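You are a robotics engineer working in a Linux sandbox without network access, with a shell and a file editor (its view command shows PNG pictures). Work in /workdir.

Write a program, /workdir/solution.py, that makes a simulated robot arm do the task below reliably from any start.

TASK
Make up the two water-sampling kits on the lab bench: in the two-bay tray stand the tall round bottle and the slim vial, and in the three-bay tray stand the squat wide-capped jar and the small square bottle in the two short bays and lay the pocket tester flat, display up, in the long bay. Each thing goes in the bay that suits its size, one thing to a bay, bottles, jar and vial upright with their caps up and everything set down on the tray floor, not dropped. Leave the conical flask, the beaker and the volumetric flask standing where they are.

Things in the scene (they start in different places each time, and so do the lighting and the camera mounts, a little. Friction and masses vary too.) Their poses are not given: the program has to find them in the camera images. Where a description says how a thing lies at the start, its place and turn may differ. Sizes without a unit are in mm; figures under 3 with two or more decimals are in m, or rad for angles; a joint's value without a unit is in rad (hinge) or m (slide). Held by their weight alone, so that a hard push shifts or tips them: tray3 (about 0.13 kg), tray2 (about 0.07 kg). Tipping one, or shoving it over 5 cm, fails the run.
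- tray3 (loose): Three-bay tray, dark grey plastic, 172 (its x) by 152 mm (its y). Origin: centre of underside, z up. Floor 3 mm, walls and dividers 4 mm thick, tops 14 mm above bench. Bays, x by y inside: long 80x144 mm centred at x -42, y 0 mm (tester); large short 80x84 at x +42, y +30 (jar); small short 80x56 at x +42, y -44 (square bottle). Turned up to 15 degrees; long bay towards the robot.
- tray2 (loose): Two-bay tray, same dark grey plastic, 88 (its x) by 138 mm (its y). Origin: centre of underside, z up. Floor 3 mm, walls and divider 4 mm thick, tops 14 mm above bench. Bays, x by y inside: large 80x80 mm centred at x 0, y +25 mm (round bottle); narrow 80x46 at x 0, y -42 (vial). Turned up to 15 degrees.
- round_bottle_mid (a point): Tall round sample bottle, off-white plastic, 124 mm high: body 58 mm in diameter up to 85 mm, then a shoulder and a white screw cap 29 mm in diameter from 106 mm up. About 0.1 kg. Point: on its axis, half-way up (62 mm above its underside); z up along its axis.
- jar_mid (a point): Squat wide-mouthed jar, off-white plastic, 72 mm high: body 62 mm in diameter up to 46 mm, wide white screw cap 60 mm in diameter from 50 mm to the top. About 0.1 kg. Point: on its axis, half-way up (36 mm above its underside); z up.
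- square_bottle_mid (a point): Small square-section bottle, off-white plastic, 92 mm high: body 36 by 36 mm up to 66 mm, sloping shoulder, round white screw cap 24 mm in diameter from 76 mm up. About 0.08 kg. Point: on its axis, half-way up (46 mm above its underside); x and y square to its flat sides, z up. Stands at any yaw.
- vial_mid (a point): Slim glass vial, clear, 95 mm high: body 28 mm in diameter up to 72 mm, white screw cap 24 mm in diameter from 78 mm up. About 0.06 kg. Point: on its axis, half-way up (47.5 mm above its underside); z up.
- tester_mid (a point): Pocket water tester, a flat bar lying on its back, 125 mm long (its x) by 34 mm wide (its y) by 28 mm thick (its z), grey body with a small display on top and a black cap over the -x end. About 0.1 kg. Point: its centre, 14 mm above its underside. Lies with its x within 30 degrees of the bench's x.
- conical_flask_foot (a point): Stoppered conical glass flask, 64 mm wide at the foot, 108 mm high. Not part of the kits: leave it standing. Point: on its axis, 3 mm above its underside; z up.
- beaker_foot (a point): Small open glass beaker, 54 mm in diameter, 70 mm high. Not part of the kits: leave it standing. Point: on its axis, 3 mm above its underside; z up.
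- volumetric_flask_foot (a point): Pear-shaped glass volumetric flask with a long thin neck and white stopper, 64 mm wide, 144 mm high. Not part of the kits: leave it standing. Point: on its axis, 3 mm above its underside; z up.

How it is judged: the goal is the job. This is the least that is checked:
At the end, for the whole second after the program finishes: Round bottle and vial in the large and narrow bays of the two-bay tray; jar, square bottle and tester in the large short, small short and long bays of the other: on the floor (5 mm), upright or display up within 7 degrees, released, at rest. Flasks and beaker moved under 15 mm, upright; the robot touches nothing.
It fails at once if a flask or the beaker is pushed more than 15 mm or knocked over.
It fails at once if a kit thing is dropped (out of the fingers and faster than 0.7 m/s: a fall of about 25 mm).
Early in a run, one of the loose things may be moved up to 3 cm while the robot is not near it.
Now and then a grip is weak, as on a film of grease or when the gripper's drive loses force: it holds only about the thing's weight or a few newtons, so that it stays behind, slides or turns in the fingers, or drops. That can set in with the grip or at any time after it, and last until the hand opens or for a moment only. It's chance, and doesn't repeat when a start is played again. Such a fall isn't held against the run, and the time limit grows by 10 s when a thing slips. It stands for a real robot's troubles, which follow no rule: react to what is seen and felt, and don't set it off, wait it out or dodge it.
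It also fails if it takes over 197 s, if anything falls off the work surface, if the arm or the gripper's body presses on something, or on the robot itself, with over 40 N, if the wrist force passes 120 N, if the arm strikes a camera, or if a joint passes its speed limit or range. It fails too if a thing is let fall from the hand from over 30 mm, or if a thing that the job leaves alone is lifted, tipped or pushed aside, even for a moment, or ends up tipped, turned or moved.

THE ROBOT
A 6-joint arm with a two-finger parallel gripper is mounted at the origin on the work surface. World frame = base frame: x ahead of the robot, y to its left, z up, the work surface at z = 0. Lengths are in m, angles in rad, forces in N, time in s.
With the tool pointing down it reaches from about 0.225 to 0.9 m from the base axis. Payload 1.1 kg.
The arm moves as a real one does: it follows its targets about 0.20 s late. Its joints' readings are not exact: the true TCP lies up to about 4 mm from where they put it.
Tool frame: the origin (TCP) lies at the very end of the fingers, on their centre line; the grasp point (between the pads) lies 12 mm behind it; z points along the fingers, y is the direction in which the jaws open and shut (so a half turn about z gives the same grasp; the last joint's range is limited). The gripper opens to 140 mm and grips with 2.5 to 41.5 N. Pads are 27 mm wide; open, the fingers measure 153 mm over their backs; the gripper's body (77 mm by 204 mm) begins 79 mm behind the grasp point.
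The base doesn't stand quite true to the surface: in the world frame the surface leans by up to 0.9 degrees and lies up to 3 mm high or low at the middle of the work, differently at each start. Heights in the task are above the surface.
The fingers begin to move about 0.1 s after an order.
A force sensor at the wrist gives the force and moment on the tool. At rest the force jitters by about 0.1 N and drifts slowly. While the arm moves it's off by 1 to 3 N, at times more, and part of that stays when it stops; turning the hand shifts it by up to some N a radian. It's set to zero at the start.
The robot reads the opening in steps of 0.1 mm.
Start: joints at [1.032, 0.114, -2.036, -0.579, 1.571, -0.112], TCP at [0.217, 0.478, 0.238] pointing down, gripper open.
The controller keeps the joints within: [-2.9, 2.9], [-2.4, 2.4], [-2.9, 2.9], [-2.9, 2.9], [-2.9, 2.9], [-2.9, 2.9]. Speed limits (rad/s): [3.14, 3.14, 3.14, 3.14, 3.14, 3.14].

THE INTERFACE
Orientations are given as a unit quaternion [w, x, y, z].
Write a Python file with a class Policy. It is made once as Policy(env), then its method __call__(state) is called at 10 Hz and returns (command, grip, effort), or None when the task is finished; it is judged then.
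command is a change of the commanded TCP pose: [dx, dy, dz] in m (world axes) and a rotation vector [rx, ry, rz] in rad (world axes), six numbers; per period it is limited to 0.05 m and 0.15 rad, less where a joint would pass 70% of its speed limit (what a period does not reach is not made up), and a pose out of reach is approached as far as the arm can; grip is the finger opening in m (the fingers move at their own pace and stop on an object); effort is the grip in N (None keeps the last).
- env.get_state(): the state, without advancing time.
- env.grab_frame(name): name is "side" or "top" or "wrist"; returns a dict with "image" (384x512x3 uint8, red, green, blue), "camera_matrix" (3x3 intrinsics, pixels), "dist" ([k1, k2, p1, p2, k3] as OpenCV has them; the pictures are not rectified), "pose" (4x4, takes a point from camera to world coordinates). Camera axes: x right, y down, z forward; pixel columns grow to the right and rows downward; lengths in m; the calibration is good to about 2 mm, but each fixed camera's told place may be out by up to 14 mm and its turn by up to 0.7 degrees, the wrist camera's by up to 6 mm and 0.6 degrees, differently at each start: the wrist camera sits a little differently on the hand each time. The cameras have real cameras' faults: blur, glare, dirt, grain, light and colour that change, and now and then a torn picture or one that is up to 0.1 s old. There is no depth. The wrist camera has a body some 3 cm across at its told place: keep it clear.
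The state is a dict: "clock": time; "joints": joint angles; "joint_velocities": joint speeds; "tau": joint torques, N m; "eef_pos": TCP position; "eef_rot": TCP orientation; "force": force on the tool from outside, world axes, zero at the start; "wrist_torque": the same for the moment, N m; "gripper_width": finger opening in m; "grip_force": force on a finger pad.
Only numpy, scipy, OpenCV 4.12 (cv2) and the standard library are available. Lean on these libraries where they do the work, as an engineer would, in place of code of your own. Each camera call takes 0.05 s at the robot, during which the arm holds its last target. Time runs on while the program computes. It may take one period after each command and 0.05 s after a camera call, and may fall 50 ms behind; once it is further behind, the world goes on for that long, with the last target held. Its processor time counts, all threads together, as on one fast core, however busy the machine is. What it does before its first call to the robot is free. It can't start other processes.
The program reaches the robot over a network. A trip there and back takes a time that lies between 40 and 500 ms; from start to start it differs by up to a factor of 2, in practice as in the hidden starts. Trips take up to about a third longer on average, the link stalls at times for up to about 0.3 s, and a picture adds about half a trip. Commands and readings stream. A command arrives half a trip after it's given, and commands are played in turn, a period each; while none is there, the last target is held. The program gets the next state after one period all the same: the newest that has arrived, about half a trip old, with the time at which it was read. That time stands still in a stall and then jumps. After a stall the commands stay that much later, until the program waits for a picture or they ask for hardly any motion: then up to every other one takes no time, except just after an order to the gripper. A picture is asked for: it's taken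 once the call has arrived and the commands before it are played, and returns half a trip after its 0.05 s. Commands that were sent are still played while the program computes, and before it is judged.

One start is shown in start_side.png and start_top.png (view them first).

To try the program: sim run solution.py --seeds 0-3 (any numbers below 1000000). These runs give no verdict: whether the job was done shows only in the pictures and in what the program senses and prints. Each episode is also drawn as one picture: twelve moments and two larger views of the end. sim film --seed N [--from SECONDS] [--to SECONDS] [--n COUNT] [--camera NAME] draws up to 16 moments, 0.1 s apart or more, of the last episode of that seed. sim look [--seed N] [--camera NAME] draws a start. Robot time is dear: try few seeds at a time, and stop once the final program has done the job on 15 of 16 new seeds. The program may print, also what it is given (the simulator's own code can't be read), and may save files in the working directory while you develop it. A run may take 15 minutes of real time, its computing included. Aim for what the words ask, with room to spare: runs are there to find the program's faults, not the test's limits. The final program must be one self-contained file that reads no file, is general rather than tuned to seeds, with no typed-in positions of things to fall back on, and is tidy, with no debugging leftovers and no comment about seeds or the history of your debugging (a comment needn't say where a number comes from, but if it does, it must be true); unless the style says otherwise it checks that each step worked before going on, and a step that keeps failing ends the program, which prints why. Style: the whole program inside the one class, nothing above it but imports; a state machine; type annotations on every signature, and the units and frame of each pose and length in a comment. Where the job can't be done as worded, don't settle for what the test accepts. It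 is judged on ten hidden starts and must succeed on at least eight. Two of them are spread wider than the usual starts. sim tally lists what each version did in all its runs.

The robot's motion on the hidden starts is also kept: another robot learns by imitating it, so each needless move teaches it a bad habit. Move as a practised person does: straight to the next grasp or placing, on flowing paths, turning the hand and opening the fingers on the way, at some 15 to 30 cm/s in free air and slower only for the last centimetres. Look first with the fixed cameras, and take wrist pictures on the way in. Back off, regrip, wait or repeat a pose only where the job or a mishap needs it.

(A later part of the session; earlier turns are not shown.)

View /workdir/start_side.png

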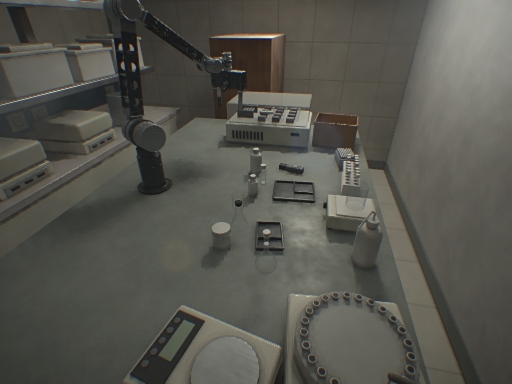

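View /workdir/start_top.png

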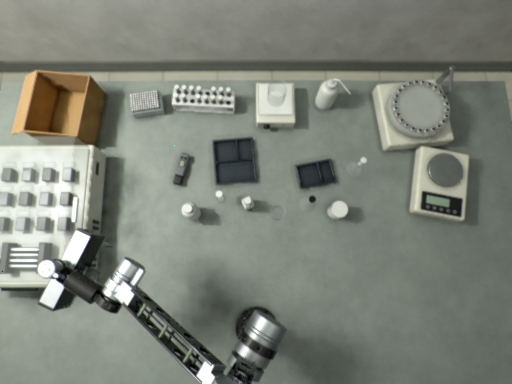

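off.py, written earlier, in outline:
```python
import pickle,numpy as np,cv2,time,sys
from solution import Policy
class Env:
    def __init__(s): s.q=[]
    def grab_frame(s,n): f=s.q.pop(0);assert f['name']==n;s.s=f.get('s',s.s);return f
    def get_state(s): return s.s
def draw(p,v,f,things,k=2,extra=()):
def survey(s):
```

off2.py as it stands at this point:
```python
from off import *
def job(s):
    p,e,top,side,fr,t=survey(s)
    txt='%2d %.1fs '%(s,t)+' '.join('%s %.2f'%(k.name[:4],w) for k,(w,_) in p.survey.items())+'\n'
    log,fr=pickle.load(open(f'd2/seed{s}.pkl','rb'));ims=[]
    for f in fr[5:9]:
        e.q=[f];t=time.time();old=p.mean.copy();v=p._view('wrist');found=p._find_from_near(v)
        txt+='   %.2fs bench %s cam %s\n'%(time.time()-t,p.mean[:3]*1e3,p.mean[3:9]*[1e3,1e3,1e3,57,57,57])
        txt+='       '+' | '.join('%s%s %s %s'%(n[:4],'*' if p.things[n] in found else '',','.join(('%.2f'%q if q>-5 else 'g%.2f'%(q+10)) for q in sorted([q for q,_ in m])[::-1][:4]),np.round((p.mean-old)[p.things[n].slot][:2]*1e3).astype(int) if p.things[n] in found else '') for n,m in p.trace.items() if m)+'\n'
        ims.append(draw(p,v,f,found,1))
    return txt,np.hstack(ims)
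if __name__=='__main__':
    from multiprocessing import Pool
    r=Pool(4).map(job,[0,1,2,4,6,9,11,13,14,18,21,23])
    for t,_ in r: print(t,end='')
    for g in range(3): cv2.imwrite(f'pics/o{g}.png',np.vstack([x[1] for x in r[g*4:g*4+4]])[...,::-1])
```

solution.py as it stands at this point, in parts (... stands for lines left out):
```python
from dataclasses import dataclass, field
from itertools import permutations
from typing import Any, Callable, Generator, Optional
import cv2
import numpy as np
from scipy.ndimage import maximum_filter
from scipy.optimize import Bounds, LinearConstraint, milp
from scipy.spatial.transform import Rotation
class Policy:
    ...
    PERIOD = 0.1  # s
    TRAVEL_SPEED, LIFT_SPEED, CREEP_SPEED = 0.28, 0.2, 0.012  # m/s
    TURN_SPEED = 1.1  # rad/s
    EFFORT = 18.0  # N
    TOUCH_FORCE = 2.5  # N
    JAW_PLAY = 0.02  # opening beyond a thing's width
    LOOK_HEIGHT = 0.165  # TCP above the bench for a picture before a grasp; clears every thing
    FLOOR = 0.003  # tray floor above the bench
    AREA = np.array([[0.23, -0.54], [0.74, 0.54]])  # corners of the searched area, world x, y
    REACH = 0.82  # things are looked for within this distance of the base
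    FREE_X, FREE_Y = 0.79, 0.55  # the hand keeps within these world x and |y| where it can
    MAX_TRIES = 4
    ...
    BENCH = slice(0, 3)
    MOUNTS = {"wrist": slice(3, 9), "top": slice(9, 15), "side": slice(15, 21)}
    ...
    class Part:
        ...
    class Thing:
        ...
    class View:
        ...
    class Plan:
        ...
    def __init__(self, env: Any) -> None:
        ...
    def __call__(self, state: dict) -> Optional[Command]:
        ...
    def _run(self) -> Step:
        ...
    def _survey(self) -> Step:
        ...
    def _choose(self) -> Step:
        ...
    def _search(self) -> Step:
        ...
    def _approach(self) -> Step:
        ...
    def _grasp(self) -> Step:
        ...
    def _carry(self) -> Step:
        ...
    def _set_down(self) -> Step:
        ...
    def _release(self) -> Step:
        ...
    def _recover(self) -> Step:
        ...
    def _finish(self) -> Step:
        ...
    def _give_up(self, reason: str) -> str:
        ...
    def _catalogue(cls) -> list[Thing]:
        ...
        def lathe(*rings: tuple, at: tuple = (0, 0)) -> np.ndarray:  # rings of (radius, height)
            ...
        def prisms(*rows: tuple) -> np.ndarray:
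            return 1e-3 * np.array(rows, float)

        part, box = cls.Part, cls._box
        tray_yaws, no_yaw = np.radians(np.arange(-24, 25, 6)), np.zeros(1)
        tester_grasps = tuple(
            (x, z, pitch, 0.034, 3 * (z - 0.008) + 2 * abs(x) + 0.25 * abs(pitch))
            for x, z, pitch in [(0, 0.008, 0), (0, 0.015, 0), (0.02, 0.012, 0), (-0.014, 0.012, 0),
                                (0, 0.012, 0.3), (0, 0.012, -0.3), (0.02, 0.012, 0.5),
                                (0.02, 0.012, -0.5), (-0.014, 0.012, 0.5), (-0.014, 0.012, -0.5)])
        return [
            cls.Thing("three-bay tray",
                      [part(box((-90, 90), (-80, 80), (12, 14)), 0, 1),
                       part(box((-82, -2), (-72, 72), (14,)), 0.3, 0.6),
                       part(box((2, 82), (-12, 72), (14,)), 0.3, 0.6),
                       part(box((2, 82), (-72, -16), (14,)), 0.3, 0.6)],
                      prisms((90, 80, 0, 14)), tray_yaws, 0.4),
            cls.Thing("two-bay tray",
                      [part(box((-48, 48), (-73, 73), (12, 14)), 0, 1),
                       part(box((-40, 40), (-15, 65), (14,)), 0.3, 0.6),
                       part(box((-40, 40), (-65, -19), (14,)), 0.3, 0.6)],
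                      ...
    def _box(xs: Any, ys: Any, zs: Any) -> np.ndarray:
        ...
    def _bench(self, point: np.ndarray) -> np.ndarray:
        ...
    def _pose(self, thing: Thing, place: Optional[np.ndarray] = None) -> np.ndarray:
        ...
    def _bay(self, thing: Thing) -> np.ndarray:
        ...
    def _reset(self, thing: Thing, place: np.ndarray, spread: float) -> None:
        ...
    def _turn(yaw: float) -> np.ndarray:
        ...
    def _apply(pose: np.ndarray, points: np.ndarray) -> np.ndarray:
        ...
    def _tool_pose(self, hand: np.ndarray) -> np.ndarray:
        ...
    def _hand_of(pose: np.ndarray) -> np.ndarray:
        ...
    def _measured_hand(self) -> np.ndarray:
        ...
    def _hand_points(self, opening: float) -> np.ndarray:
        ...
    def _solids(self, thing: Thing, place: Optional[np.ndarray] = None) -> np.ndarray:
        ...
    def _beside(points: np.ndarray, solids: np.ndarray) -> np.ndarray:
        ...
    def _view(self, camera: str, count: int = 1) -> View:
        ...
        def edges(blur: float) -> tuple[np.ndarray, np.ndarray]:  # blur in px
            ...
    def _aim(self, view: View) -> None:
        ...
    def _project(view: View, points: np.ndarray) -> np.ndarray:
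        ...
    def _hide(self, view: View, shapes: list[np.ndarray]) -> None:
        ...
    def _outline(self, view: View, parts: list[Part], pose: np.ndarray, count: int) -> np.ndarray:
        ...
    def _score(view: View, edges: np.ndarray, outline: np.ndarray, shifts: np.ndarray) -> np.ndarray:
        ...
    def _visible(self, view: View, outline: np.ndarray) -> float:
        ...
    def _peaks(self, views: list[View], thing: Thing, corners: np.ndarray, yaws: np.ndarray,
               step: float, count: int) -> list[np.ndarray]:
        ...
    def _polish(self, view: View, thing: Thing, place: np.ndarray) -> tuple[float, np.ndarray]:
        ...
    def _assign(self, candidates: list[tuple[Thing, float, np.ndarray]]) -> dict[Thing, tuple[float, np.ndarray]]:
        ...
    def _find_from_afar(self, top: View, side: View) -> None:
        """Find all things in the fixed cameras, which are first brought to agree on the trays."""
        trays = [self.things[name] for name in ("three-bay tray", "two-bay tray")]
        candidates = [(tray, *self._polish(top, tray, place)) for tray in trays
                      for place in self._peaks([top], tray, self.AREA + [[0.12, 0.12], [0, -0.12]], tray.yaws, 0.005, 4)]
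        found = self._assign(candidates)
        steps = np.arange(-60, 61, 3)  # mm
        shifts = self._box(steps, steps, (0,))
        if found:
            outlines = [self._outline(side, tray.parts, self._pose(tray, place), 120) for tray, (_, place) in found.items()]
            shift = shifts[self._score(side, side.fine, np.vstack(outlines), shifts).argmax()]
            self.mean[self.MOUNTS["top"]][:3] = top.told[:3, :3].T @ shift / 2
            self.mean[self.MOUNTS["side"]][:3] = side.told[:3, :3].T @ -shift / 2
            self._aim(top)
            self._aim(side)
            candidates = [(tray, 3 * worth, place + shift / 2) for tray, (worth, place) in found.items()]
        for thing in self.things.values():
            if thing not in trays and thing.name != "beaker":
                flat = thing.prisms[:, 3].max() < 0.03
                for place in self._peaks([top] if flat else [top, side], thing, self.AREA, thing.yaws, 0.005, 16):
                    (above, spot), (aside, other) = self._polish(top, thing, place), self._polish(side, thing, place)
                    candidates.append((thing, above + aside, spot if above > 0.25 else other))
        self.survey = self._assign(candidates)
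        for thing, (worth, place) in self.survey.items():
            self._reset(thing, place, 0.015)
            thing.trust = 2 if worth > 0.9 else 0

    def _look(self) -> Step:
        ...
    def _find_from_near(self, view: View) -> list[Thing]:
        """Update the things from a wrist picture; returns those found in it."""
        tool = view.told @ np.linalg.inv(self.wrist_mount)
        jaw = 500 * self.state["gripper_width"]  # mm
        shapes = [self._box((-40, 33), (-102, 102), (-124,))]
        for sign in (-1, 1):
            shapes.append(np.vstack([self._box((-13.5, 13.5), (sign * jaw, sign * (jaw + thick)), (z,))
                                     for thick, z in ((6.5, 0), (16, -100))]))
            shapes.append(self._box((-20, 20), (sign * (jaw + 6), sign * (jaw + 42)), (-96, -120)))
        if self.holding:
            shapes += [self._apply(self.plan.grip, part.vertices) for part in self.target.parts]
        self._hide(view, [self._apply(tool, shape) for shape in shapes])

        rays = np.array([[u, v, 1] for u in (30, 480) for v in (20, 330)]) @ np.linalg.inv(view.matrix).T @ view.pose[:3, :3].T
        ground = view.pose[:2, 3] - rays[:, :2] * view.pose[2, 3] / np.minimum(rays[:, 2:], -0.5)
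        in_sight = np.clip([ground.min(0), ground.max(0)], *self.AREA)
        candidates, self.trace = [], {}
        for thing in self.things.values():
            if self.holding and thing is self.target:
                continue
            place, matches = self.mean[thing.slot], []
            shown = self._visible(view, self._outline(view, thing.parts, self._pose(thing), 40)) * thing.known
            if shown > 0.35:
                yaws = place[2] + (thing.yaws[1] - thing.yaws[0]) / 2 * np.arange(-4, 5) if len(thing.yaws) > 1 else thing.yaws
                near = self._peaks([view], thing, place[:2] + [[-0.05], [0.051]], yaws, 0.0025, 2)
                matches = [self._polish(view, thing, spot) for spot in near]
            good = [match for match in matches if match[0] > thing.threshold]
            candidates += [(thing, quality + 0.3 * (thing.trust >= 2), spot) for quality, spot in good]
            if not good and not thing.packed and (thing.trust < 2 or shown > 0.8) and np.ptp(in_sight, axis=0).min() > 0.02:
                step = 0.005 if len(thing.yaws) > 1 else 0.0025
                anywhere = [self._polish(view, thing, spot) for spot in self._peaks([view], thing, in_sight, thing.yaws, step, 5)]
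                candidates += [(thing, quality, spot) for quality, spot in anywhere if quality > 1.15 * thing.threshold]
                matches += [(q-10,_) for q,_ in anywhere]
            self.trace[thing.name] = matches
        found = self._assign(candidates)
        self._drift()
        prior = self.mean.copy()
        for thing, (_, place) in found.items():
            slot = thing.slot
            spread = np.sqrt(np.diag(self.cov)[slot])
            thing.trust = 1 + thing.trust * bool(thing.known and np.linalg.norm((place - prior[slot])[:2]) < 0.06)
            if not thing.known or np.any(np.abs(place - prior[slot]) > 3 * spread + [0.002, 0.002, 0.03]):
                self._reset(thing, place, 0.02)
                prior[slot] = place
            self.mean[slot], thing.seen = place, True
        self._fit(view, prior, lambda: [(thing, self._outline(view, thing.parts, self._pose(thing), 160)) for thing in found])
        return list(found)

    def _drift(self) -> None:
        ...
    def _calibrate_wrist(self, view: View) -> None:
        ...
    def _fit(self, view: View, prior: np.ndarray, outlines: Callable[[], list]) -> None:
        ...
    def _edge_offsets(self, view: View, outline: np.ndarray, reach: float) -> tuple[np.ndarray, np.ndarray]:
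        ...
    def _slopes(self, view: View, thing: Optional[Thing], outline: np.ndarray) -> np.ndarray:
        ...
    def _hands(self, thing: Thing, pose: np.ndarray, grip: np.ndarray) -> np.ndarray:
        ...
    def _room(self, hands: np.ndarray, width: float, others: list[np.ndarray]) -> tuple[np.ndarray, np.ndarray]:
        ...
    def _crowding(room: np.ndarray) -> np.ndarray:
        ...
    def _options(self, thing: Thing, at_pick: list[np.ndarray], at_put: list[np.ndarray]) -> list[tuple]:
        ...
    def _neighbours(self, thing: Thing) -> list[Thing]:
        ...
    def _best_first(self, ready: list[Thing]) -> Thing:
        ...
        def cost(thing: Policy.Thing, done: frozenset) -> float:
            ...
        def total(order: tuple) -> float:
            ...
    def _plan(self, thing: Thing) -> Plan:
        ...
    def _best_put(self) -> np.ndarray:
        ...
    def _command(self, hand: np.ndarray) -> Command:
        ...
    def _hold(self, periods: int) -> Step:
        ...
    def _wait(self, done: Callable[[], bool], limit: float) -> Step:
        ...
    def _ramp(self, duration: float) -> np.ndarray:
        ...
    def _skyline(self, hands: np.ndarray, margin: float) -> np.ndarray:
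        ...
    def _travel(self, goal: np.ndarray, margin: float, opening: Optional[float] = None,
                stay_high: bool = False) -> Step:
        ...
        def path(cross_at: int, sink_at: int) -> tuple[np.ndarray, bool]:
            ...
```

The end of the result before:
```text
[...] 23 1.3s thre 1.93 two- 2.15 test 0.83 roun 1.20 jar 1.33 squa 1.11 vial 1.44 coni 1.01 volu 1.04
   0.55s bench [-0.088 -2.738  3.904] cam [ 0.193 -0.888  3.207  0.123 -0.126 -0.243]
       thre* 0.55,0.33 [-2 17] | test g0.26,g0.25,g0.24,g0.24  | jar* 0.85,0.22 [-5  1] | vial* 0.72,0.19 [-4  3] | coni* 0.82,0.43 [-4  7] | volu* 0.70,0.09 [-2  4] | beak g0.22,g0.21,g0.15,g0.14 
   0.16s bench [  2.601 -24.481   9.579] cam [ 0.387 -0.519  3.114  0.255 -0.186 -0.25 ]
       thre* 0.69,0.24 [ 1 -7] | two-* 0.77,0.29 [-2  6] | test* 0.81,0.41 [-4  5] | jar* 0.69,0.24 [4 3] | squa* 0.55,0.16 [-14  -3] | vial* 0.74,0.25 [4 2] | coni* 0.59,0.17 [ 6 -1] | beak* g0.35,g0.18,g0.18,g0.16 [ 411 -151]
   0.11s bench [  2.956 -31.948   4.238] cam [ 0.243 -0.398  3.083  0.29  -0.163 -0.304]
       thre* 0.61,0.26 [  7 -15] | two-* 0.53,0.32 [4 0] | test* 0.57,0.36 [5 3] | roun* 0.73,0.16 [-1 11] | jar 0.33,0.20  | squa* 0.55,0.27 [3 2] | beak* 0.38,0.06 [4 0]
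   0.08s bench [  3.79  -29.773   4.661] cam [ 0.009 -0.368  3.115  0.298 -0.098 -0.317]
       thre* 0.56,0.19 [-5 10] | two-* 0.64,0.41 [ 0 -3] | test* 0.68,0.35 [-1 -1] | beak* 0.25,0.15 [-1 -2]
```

```bash
cd /workdir; cat > off3.py <<'E'
from off import *
ims=[]
for s,idx in [(18,(6,7)),(9,(7,8)),(1,(6,7)),(23,(6,7)),(2,(6,7)),(4,(6,7))]:
    p,e,top,side,fr,t=survey(s)
    log,fr=pickle.load(open(f'd2/seed{s}.pkl','rb'))
    for i in range(5,9):
        f=fr[i];e.q=[f];v=p._view('wrist');found=p._find_from_near(v)
        if i in idx:
            t=p.things['two-bay tray' if s not in(23,2) else 'three-bay tray'];u=p._project(v,p._pose(t)[:3,3]).astype(int)
            im=np.pad(draw(p,v,f,found,3),((300,300),(300,300),(0,0)));ims.append(im[u[1]*3+60:u[1]*3+540,u[0]*3+60:u[0]*3+540])
cv2.imwrite('pics/o0.png',np.vstack([np.hstack(ims[i*4:i*4+4]) for i in range(3)])[...,::-1])
E
python3 off3.py
```

View /workdir/pics/o0.png

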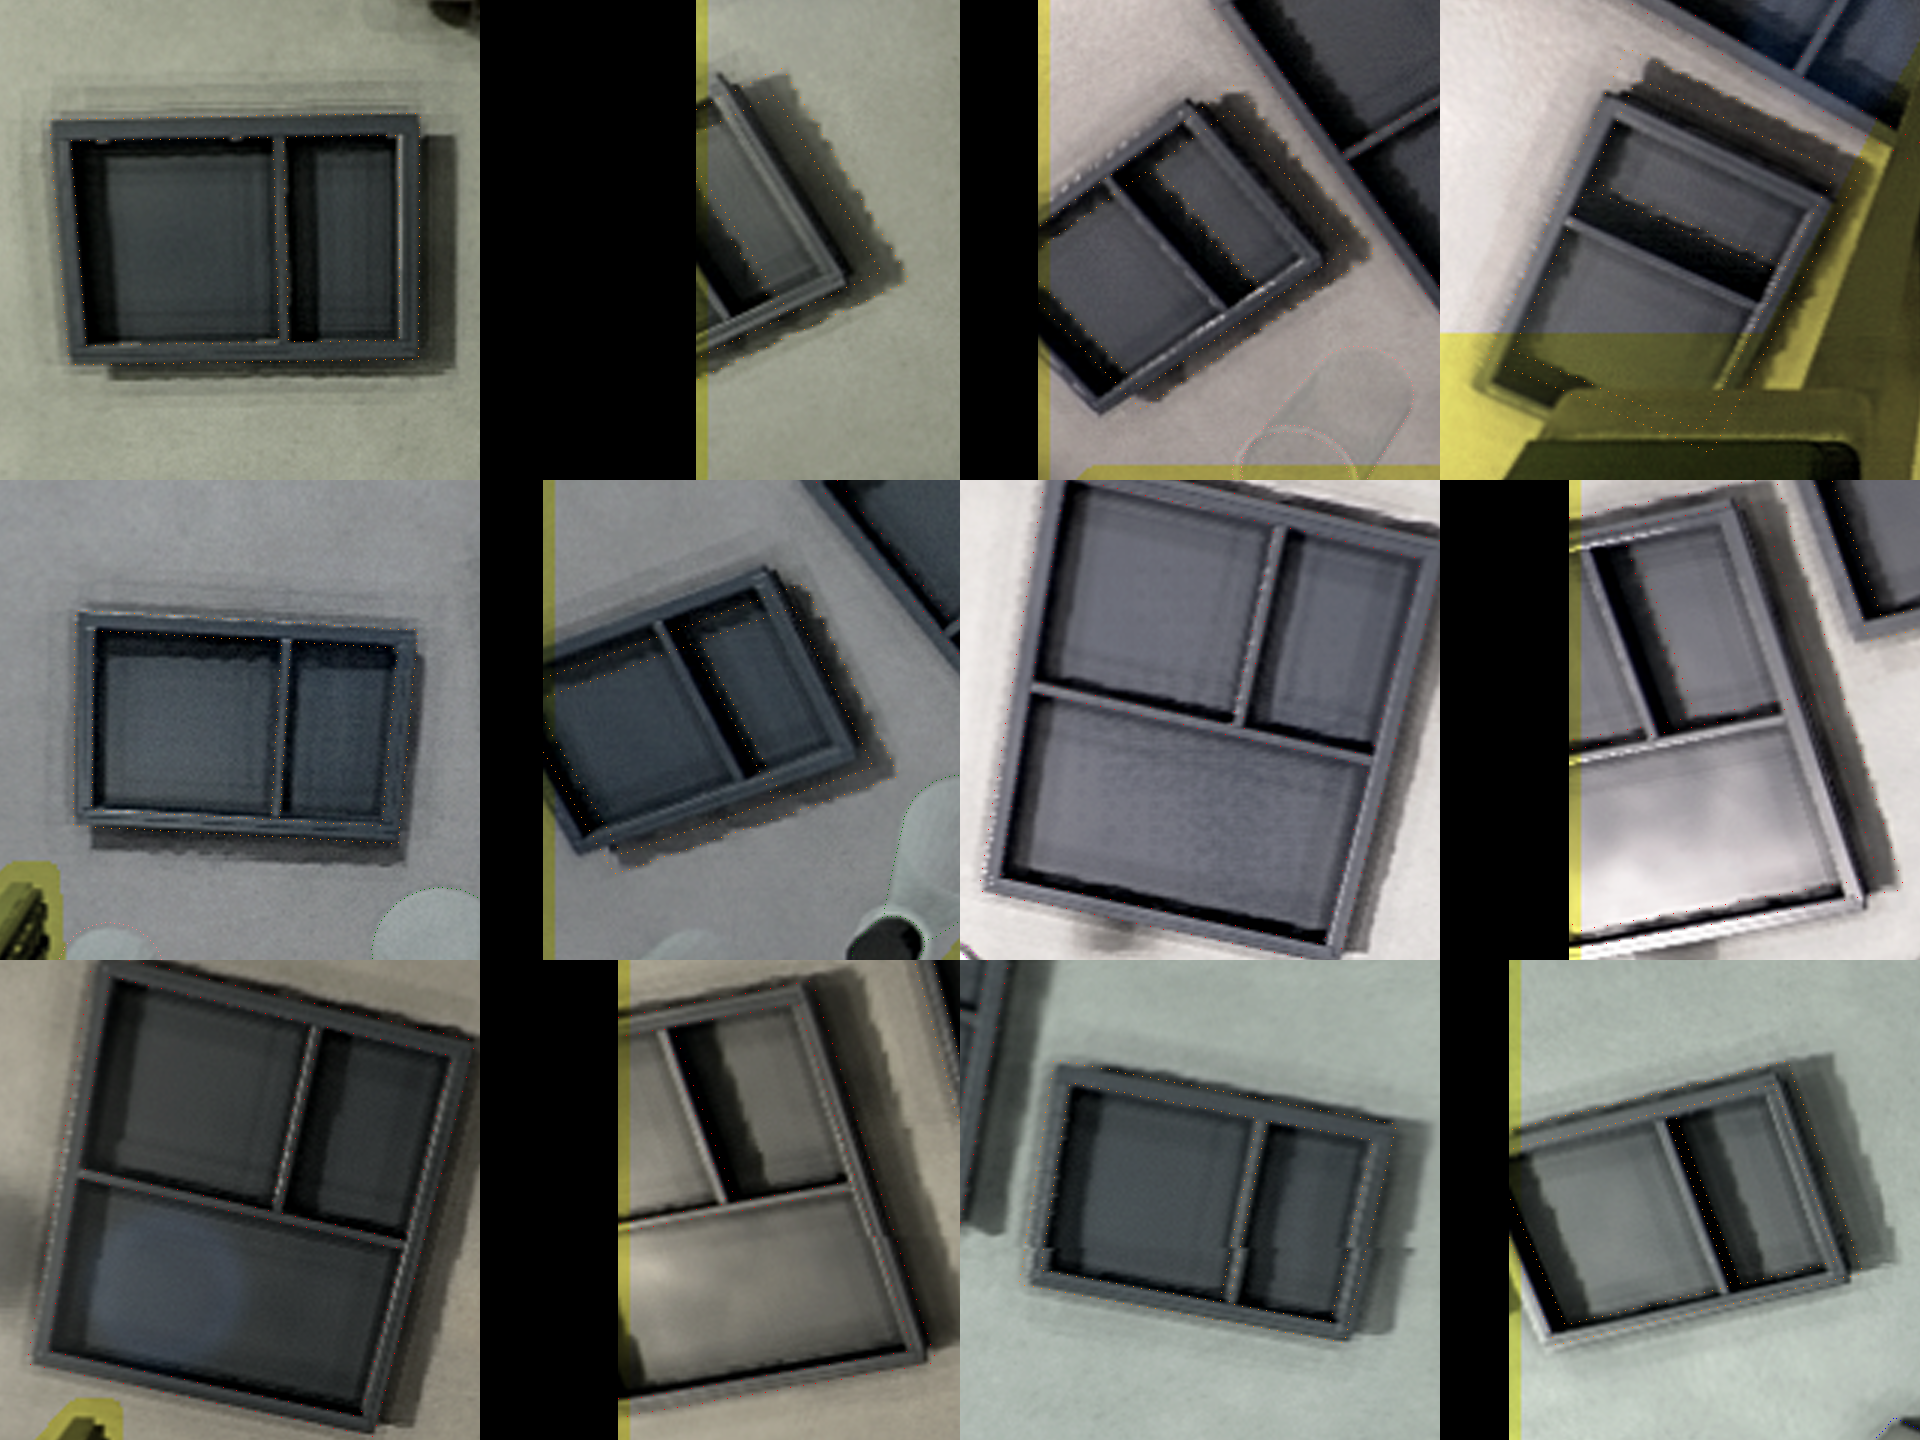

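```bash
cd /workdir; cat > off4.py <<'E'
from off import *
from multiprocessing import Pool
W=[((0,1),(.3,.6)),((0,.7),(-.5,1)),((0,.5),(0,1)),((.3,.6),(-.5,1)),((0,.4),(-1,1)),((0,1),(-1,1)),((0,1),(-.5,1))]
def job(s):
    p,e,top,side,fr,t=survey(s)
    log,fr=pickle.load(open(f'd2/seed{s}.pkl','rb'));V=[]
    T=[p.things[n] for n in('three-bay tray','two-bay tray')]
    def setw(w):
        for t in T:
            t.parts[0].bright,t.parts[0].dark=w[0]
            for q in t.parts[1:]: q.bright,q.dark=w[1]
    setw(W[1]);est={t:[] for t in T}
    for f in fr[5:9]:
        e.q=[f];v=p._view('wrist');found=p._find_from_near(v);V.append(v)
        for t in T:
            if t in found: est[t].append(p.mean[t.slot].copy())
    out=[]
    for t in T:
        tr=np.median(est[t],0)
        for v in V:
            vis=p._visible(v,p._outline(v,t.parts,p._pose(t,tr),60))
            if vis<.4: continue
            row=[vis]
            for w in W:
                setw(w);m=[p._polish(v,t,tr)]
                for d in np.mgrid[-27:28:9,-27:28:9].reshape(2,-1).T*1e-3: m.append(p._polish(v,t,tr+np.r_[d,0]))
                row+=[max(q for q,x in m if np.linalg.norm((x-tr)[:2])<.0065),max(q for q,x in m if np.linalg.norm((x-tr)[:2])>.009)]
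            out.append(row)
    return np.array(out)
r=np.vstack(Pool(4).map(job,[0,1,2,4,6,9,11,13,14,18,21,23]))
for i,w in enumerate(W):
    a,b=r[:,1+2*i],r[:,2+2*i];print(w,'true',np.percentile(a,[0,10,50]),'false',np.percentile(b,[50,90,100]),'margin',np.sort(a-b)[:8],np.median(a-b))
print(r[np.argsort(r[:,3]-r[:,4])[:8],:5])
E
export OMP_NUM_THREADS=1 OPENBLAS_NUM_THREADS=1; time python3 off4.py
```

```text
((0, 1), (0.3, 0.6)) true [0.417 0.53  0.666] false [0.545 0.653 0.723] margin [-0.072 -0.065 -0.064 -0.011 -0.009  0.007  0.008  0.015] 0.12007032334804535
((0, 0.7), (-0.5, 1)) true [0.43  0.598 0.75 ] false [0.513 0.603 0.637] margin [-0.042  0.028  0.046  0.085  0.086  0.095  0.106  0.107] 0.22721944749355316
((0, 0.5), (0, 1)) true [0.419 0.618 0.774] false [0.531 0.602 0.624] margin [-0.03   0.038  0.075  0.081  0.081  0.094  0.109  0.112] 0.24301253259181976
((0.3, 0.6), (-0.5, 1)) true [0.427 0.654 0.798] false [0.534 0.609 0.633] margin [-0.038  0.059  0.098  0.099  0.106  0.112  0.15   0.152] 0.25060293078422546
((0, 0.4), (-1, 1)) true [0.441 0.641 0.797] false [0.53  0.614 0.652] margin [-0.026  0.058  0.076  0.087  0.094  0.113  0.137  0.141] 0.25089024007320404
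((0, 1), (-1, 1)) true [0.439 0.58  0.723] false [0.515 0.619 0.65 ] margin [-0.056  0.003  0.021  0.047  0.066  0.077  0.079  0.104] 0.1946747899055481
((0, 1), (-0.5, 1)) true [0.43  0.575 0.721] false [0.511 0.612 0.644] margin [-0.055  0.013  0.025  0.044  0.061  0.064  0.075  0.103] 0.1978510320186615
[[0.474 0.417 0.49  0.43  0.472]
 [0.468 0.423 0.386 0.475 0.447]
 [0.651 0.608 0.599 0.653 0.607]
 [0.49  0.505 0.569 0.554 0.469]
 [0.634 0.519 0.583 0.66  0.574]
 [0.632 0.492 0.503 0.477 0.382]
 [0.745 0.527 0.52  0.659 0.553]
 [1.    0.528 0.432 0.584 0.477]]

real	0m20.976s
user	1m15.294s
sys	0m2.647s
```

```bash
cd /workdir; python3 - <<'E'
s=open('solution.py').read()
s=s.replace("(12, 14)), 0, 1)","(12, 14)), 0.2, 0.6)").replace("(14,)), 0.3, 0.6)","(14,)), -0.5, 1)").replace("tray_yaws, 0.4)","tray_yaws, 0.48)").replace("if shown > 0.35:","if shown > 0.5:")
s=s.replace("if not good and not thing.packed and (thing.trust < 2 or shown > 0.8)","flat = thing.prisms[:, 3].max() < 0.03\n            doubted = shown > 0.85 or not thing.known or (thing.trust < 2 and not flat and not thing.seen)\n            if not good and not thing.packed and doubted")
open('solution.py','w').write(s)
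E
export OMP_NUM_THREADS=1 OPENBLAS_NUM_THREADS=1; python3 off.py; python3 off2.py | grep -v '^     '| head -70
```

```bash
cd /workdir; export OMP_NUM_THREADS=1 OPENBLAS_NUM_THREADS=1; python3 off.py >/dev/null; cp pics/o0.png pics/a0.png; cp pics/o1.png pics/a1.png
```

View /workdir/pics/a0.png

```text
 0 1.3s thre 1.55 two- 2.04 test 0.94 roun 1.11 jar 1.38 squa 0.88 vial 0.90 coni 1.46 volu 1.03[-1.153 -2.038 -0.497  0.013  0.116  0.276]
 1 1.3s thre 1.69 two- 1.55 test 0.96 roun 1.00 jar 1.51 squa 1.24 vial 1.44 coni 1.54 volu 1.32[ 4.357 -1.011 -0.886 -0.003  0.102  0.059]
 2 1.3s thre 1.36 two- 1.84 test 0.88 roun 1.24 jar 1.43 squa 0.94 vial 1.52 coni 1.52 volu 0.94[-0.085 -2.585 -3.058 -0.006 -0.14  -0.309]
 3 1.3s thre 1.68 two- 2.03 test 0.83 roun 0.83 jar 1.32 squa 0.77 vial 1.48 coni 1.45 volu 1.19[ 0.481  1.087  1.307 -0.006  0.055  0.085]
 4 1.3s thre 1.73 two- 2.08 test 0.80 roun 1.27 jar 1.50 squa 0.95 vial 1.37 coni 1.53 volu 1.14[ 0.399  3.699 -5.265 -0.044  0.067  0.23 ]
 5 1.4s thre 1.46 two- 1.59 test 0.90 roun 0.95 jar 1.42 squa 0.93 vial 1.50 coni 0.94 volu 0.53[-0.602  5.849 -2.377 -0.117 -0.094 -0.254]
 6 1.3s thre 1.56 two- 1.78 test 1.07 roun 0.88 jar 1.45 squa 0.92 vial 1.45 coni 1.35 volu 1.10[-1.143  0.117  2.93   0.005  0.036  0.166]
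 7 1.3s thre 1.77 two- 1.97 test 1.18 roun 1.06 jar 1.45 squa 1.00 vial 1.49 coni 1.15 volu 0.83[2.01  0.981 0.297 0.043 0.029 0.166]
 8 1.2s thre 1.64 two- 2.04 test 0.97 roun 1.07 jar 1.40 squa 0.93 vial 1.13 coni 1.56 volu 1.13[ 2.725 -0.311 -0.243  0.    -0.128 -0.346]
 9 1.2s thre 1.44 two- 1.53 test 1.01 roun 1.20 jar 1.09 squa 0.95 vial 0.52 coni 1.03 volu 0.55[-1.666  0.888  0.356 -0.118 -0.083 -0.073]
10 1.4s thre 1.81 two- 1.99 test 0.80 roun 0.56 jar 0.91 squa 0.90 vial 0.75 coni 0.89 volu 1.15[ 4.092 -1.167 -4.809 -0.041  0.158  0.163]
11 1.3s thre 1.73 two- 2.16 test 0.75 roun 0.87 jar 1.17 squa 0.49 vial 0.65 coni 1.50 volu 0.61[-1.087 -2.471 -4.146  0.008 -0.174 -0.27 ]
12 1.2s thre 1.57 two- 1.80 test 1.10 roun 1.13 jar 1.58 squa 0.87 vial 1.37 coni 1.15 volu 1.05[ 1.195  2.232  2.832 -0.035  0.028 -0.1  ]
13 1.2s thre 1.45 two- 1.53 test 1.09 roun 1.06 jar 1.26 squa 1.04 vial 1.11 coni 1.41 volu 0.99[-2.232  0.532  1.451 -0.109 -0.151 -0.21 ]
14 1.3s thre 1.60 two- 1.78 test 0.72 roun 1.06 jar 1.55 squa 0.93 vial 1.02 coni 0.67 volu 1.08[-0.672 -1.287 -0.98  -0.038  0.024  0.01 ]
15 1.2s thre 1.09 two- 1.79 test 1.23 roun 1.18 jar 1.52 squa 1.06 vial 1.48 coni 1.19 volu 1.07[ 5.857  1.349  2.605  0.061  0.095 -0.072]
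16 1.3s thre 1.46 two- 1.51 test 1.04 roun 1.17 jar 1.23 squa 0.94 vial 1.34 coni 1.33 volu 1.07[ 1.627 -2.27   1.049  0.037 -0.084 -0.22 ]
17 1.3s thre 1.71 two- 2.20 test 1.02 roun 1.06 jar 1.28 squa 1.00 vial 1.43 coni 1.41 volu 0.88[ 1.79   3.646  3.703 -0.06  -0.13  -0.351]
18 1.2s thre 1.49 two- 1.76 test 0.65 roun 0.46 jar 1.26 squa 0.66 vial 1.20 coni 1.48 volu 0.98[-0.107 -2.894  1.814  0.005 -0.074 -0.278]
19 1.3s thre 1.65 two- 1.84 test 1.08 roun 1.06 jar 1.54 squa 1.13 vial 1.39 coni 1.49 volu 1.24[ 3.746 -0.216 -1.491 -0.127 -0.035 -0.347]
20 1.2s thre 1.44 two- 1.80 test 0.73 roun 1.15 jar 1.51 squa 0.82 vial 1.32 coni 0.95 volu 1.11[0.368 1.098 1.105 0.036 0.055 0.1  ]
21 1.2s thre 1.57 two- 1.94 test 0.93 roun 1.00 jar 1.32 squa 0.68 vial 1.30 coni 1.57 volu 1.07[ 0.337  2.776  1.049 -0.083 -0.084 -0.098]
22 1.3s thre 1.66 two- 1.93 test 0.92 roun 1.15 jar 1.53 squa 0.75 vial 1.39 coni 1.27 volu 1.16[-0.32  -0.126 -3.479 -0.079  0.009  0.122]
23 1.3s thre 1.45 two- 1.80 test 0.85 roun 1.21 jar 1.40 squa 1.05 vial 1.45 coni 1.13 volu 1.09[ 0.219 -1.108  3.254  0.044 -0.133 -0.243]
 0 1.2s thre 1.55 two- 2.04 test 0.94 roun 1.11 jar 1.38 squa 0.88 vial 0.90 coni 1.46 volu 1.03
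   0.14s bench [ 0.195 -3.934 -3.672] cam [-1.51  -1.639 -0.533  0.151  0.212  0.252]
   0.11s bench [ 2.317  1.258 -3.249] cam [-3.315 -1.177 -0.356  0.294  0.69   0.103]
   0.10s bench [ 1.88  -2.379  3.594] cam [-3.517 -0.921 -0.404  0.378  0.736  0.067]
   0.04s bench [ 0.795 -3.184  5.209] cam [-3.484 -0.794 -0.449  0.419  0.722  0.057]
 1 1.2s thre 1.69 two- 1.55 test 0.96 roun 1.00 jar 1.51 squa 1.24 vial 1.44 coni 1.54 volu 1.32
   0.10s bench [-1.071 -3.283 -6.422] cam [ 4.054 -0.584 -0.968  0.144  0.183  0.038]
   0.16s bench [-0.993 -9.947 -0.892] cam [ 3.187  0.177 -1.075  0.404  0.406 -0.047]
   0.08s bench [-1.626 -8.498  1.532] cam [ 3.171  0.755 -1.225  0.602  0.401 -0.075]
   0.07s bench [-2.127 -8.094  0.506] cam [ 3.182  0.782 -1.241  0.609  0.392 -0.087]
 2 1.3s thre 1.36 two- 1.84 test 0.88 roun 1.24 jar 1.43 squa 0.94 vial 1.52 coni 1.52 volu 0.94
   0.12s bench [-1.321 -1.758 -3.64 ] cam [-0.389 -2.441 -3.071  0.039 -0.06  -0.333]
   0.08s bench [-1.563 -1.989  1.289] cam [-1.061 -1.957 -3.115  0.196  0.104 -0.417]
   0.09s bench [-2.13  -0.617  3.025] cam [-1.287 -1.781 -3.158  0.247  0.15  -0.47 ]
   0.07s bench [-1.583 -0.658  8.331] cam [-1.375 -1.459 -3.233  0.355  0.168 -0.488]
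 4 1.3s thre 1.73 two- 2.08 test 0.80 roun 1.27 jar 1.50 squa 0.95 vial 1.37 coni 1.53 volu 1.14
   0.10s bench [-0.877 -7.976 -3.189] cam [ 0.083  4.359 -5.361  0.179  0.151  0.213]
   0.10s bench [-1.299 -5.252  2.754] cam [-0.431  4.838 -5.414  0.333  0.276  0.145]
   0.08s bench [ 0.168 -5.002 -2.914] cam [-0.463  5.287 -5.493  0.486  0.278  0.124]
   0.08s bench [-0.16  -4.37  -1.905] cam [-0.493  5.311 -5.502  0.491  0.283  0.113]
 6 1.2s thre 1.56 two- 1.78 test 1.07 roun 0.88 jar 1.45 squa 0.92 vial 1.45 coni 1.35 volu 1.10
   0.13s bench [-1.209 -4.403 -3.688] cam [-1.571  0.78   2.832  0.237  0.153  0.137]
   0.12s bench [-0.859 -3.828  0.275] cam [-2.222  1.299  2.8    0.412  0.32   0.062]
   0.11s bench [ 0.009 -7.199 -0.454] cam [-2.487  1.741  2.733  0.565  0.382  0.016]
   0.04s bench [ 0.038 -8.781 -0.477] cam [-2.437  1.646  2.737  0.528  0.362  0.005]
 9 1.2s thre 1.44 two- 1.53 test 1.01 roun 1.20 jar 1.09 squa 0.95 vial 0.52 coni 1.03 volu 0.55
   0.10s bench [-1.282 -1.569 -5.247] cam [-1.815  1.183  0.298 -0.016 -0.043 -0.085]
   0.06s bench [-1.279 -5.565 -2.137] cam [-2.198  1.597  0.241  0.118  0.046 -0.151]
   0.09s bench [-1.774 -3.128 -0.039] cam [-2.333  1.842  0.177  0.196  0.069 -0.198]
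   0.09s bench [-1.64  -3.652 -0.287] cam [-2.337  1.695  0.198  0.139  0.064 -0.213]
11 1.2s thre 1.73 two- 2.16 test 0.75 roun 0.87 jar 1.17 squa 0.49 vial 0.65 coni 1.50 volu 0.61
   0.31s bench [ -2.57   -3.484 -11.149] cam [-0.791 -2.254 -4.285  0.081 -0.256 -0.255]
   0.19s bench [-2.414 -2.871 -7.556] cam [-1.225 -1.948 -4.314  0.178 -0.153 -0.316]
   0.05s bench [-3.102 -1.123 -3.466] cam [-1.255 -1.772 -4.383  0.233 -0.156 -0.344]
   0.04s bench [-3.484 -2.218 -2.395] cam [-1.185 -1.915 -4.372  0.181 -0.179 -0.351]
13 1.3s thre 1.45 two- 1.53 test 1.09 roun 1.06 jar 1.26 squa 1.04 vial 1.11 coni 1.41 volu 0.99
   0.12s bench [-1.312 -4.232 -6.06 ] cam [-2.471  0.848  1.404  0.001 -0.086 -0.225]
   0.08s bench [-1.454 -4.366  1.705] cam [-3.573  1.548  1.41   0.233  0.203 -0.332]
   0.06s bench [-1.679 -5.106  2.653] cam [-3.551  1.641  1.367  0.262  0.187 -0.356]
   0.07s bench [-2.098 -5.03   3.253] cam [-3.445  1.625  1.337  0.251  0.15  -0.369]
14 1.2s thre 1.60 two- 1.78 test 0.72 roun 1.06 jar 1.55 squa 0.93 vial 1.02 coni 0.67 volu 1.08
   0.11s bench [-0.016 -0.027  0.804] cam [-0.7   -1.198 -0.993 -0.007  0.033  0.011]
   0.08s bench [-0.517  3.7    4.448] cam [-1.388 -0.994 -0.984  0.046  0.197 -0.091]
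   0.06s bench [0.005 4.018 2.367] cam [-1.955 -1.025 -0.917  0.023  0.335 -0.168]
   0.06s bench [-0.43   2.385  2.498] cam [-2.07  -1.116 -0.882 -0.012  0.364 -0.182]
18 1.2s thre 1.49 two- 1.76 test 0.65 roun 0.46 jar 1.26 squa 0.66 vial 1.20 coni 1.48 volu 0.98
   0.59s bench [ 1.221  1.426 -2.928] cam [ 0.224 -2.731  1.736  0.067 -0.166 -0.26 ]
   0.07s bench [0.596 2.302 1.971] cam [-1.055 -2.548  1.828  0.11   0.157 -0.412]
   0.05s bench [0.878 4.288 0.057] cam [-1.58  -2.555  1.891  0.099  0.289 -0.479]
   0.04s bench [1.161 6.865 1.471] cam [-1.738 -2.46   1.889  0.13   0.331 -0.492]
21 1.3s thre 1.57 two- 1.94 test 0.93 roun 1.00 jar 1.32 squa 0.68 vial 1.30 coni 1.57 volu 1.07
   0.14s bench [-0.991 -1.706 -6.431] cam [ 0.506  3.38   0.885  0.132 -0.132 -0.092]
   0.07s bench [-0.554 -6.372 -3.113] cam [ 0.068  3.952  0.814  0.327 -0.023 -0.15 ]
   0.08s bench [-0.363 -7.767 -1.447] cam [ 0.02   4.218  0.748  0.417 -0.019 -0.178]
   0.06s bench [ -0.337 -13.402  -2.032] cam [ 0.144  4.055  0.754  0.355 -0.06  -0.188]
23 1.2s thre 1.45 two- 1.80 test 0.85 roun 1.21 jar 1.40 squa 1.05 vial 1.45 coni 1.13 volu 1.09
   0.10s bench [ 0.43  -1.072  3.531] cam [ 0.312 -0.858  3.188  0.136 -0.159 -0.236]
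   0.15s bench [ 0.617 -2.164  3.843] cam [ 0.231 -0.39   3.065  0.296 -0.154 -0.286]
   0.10s bench [ 2.148 -4.022 -3.43 ] cam [-0.569 -0.121  3.113  0.382  0.057 -0.364]
   0.07s bench [ 2.264 -2.83  -2.024] cam [-0.635 -0.061  3.105  0.401  0.072 -0.375]
```

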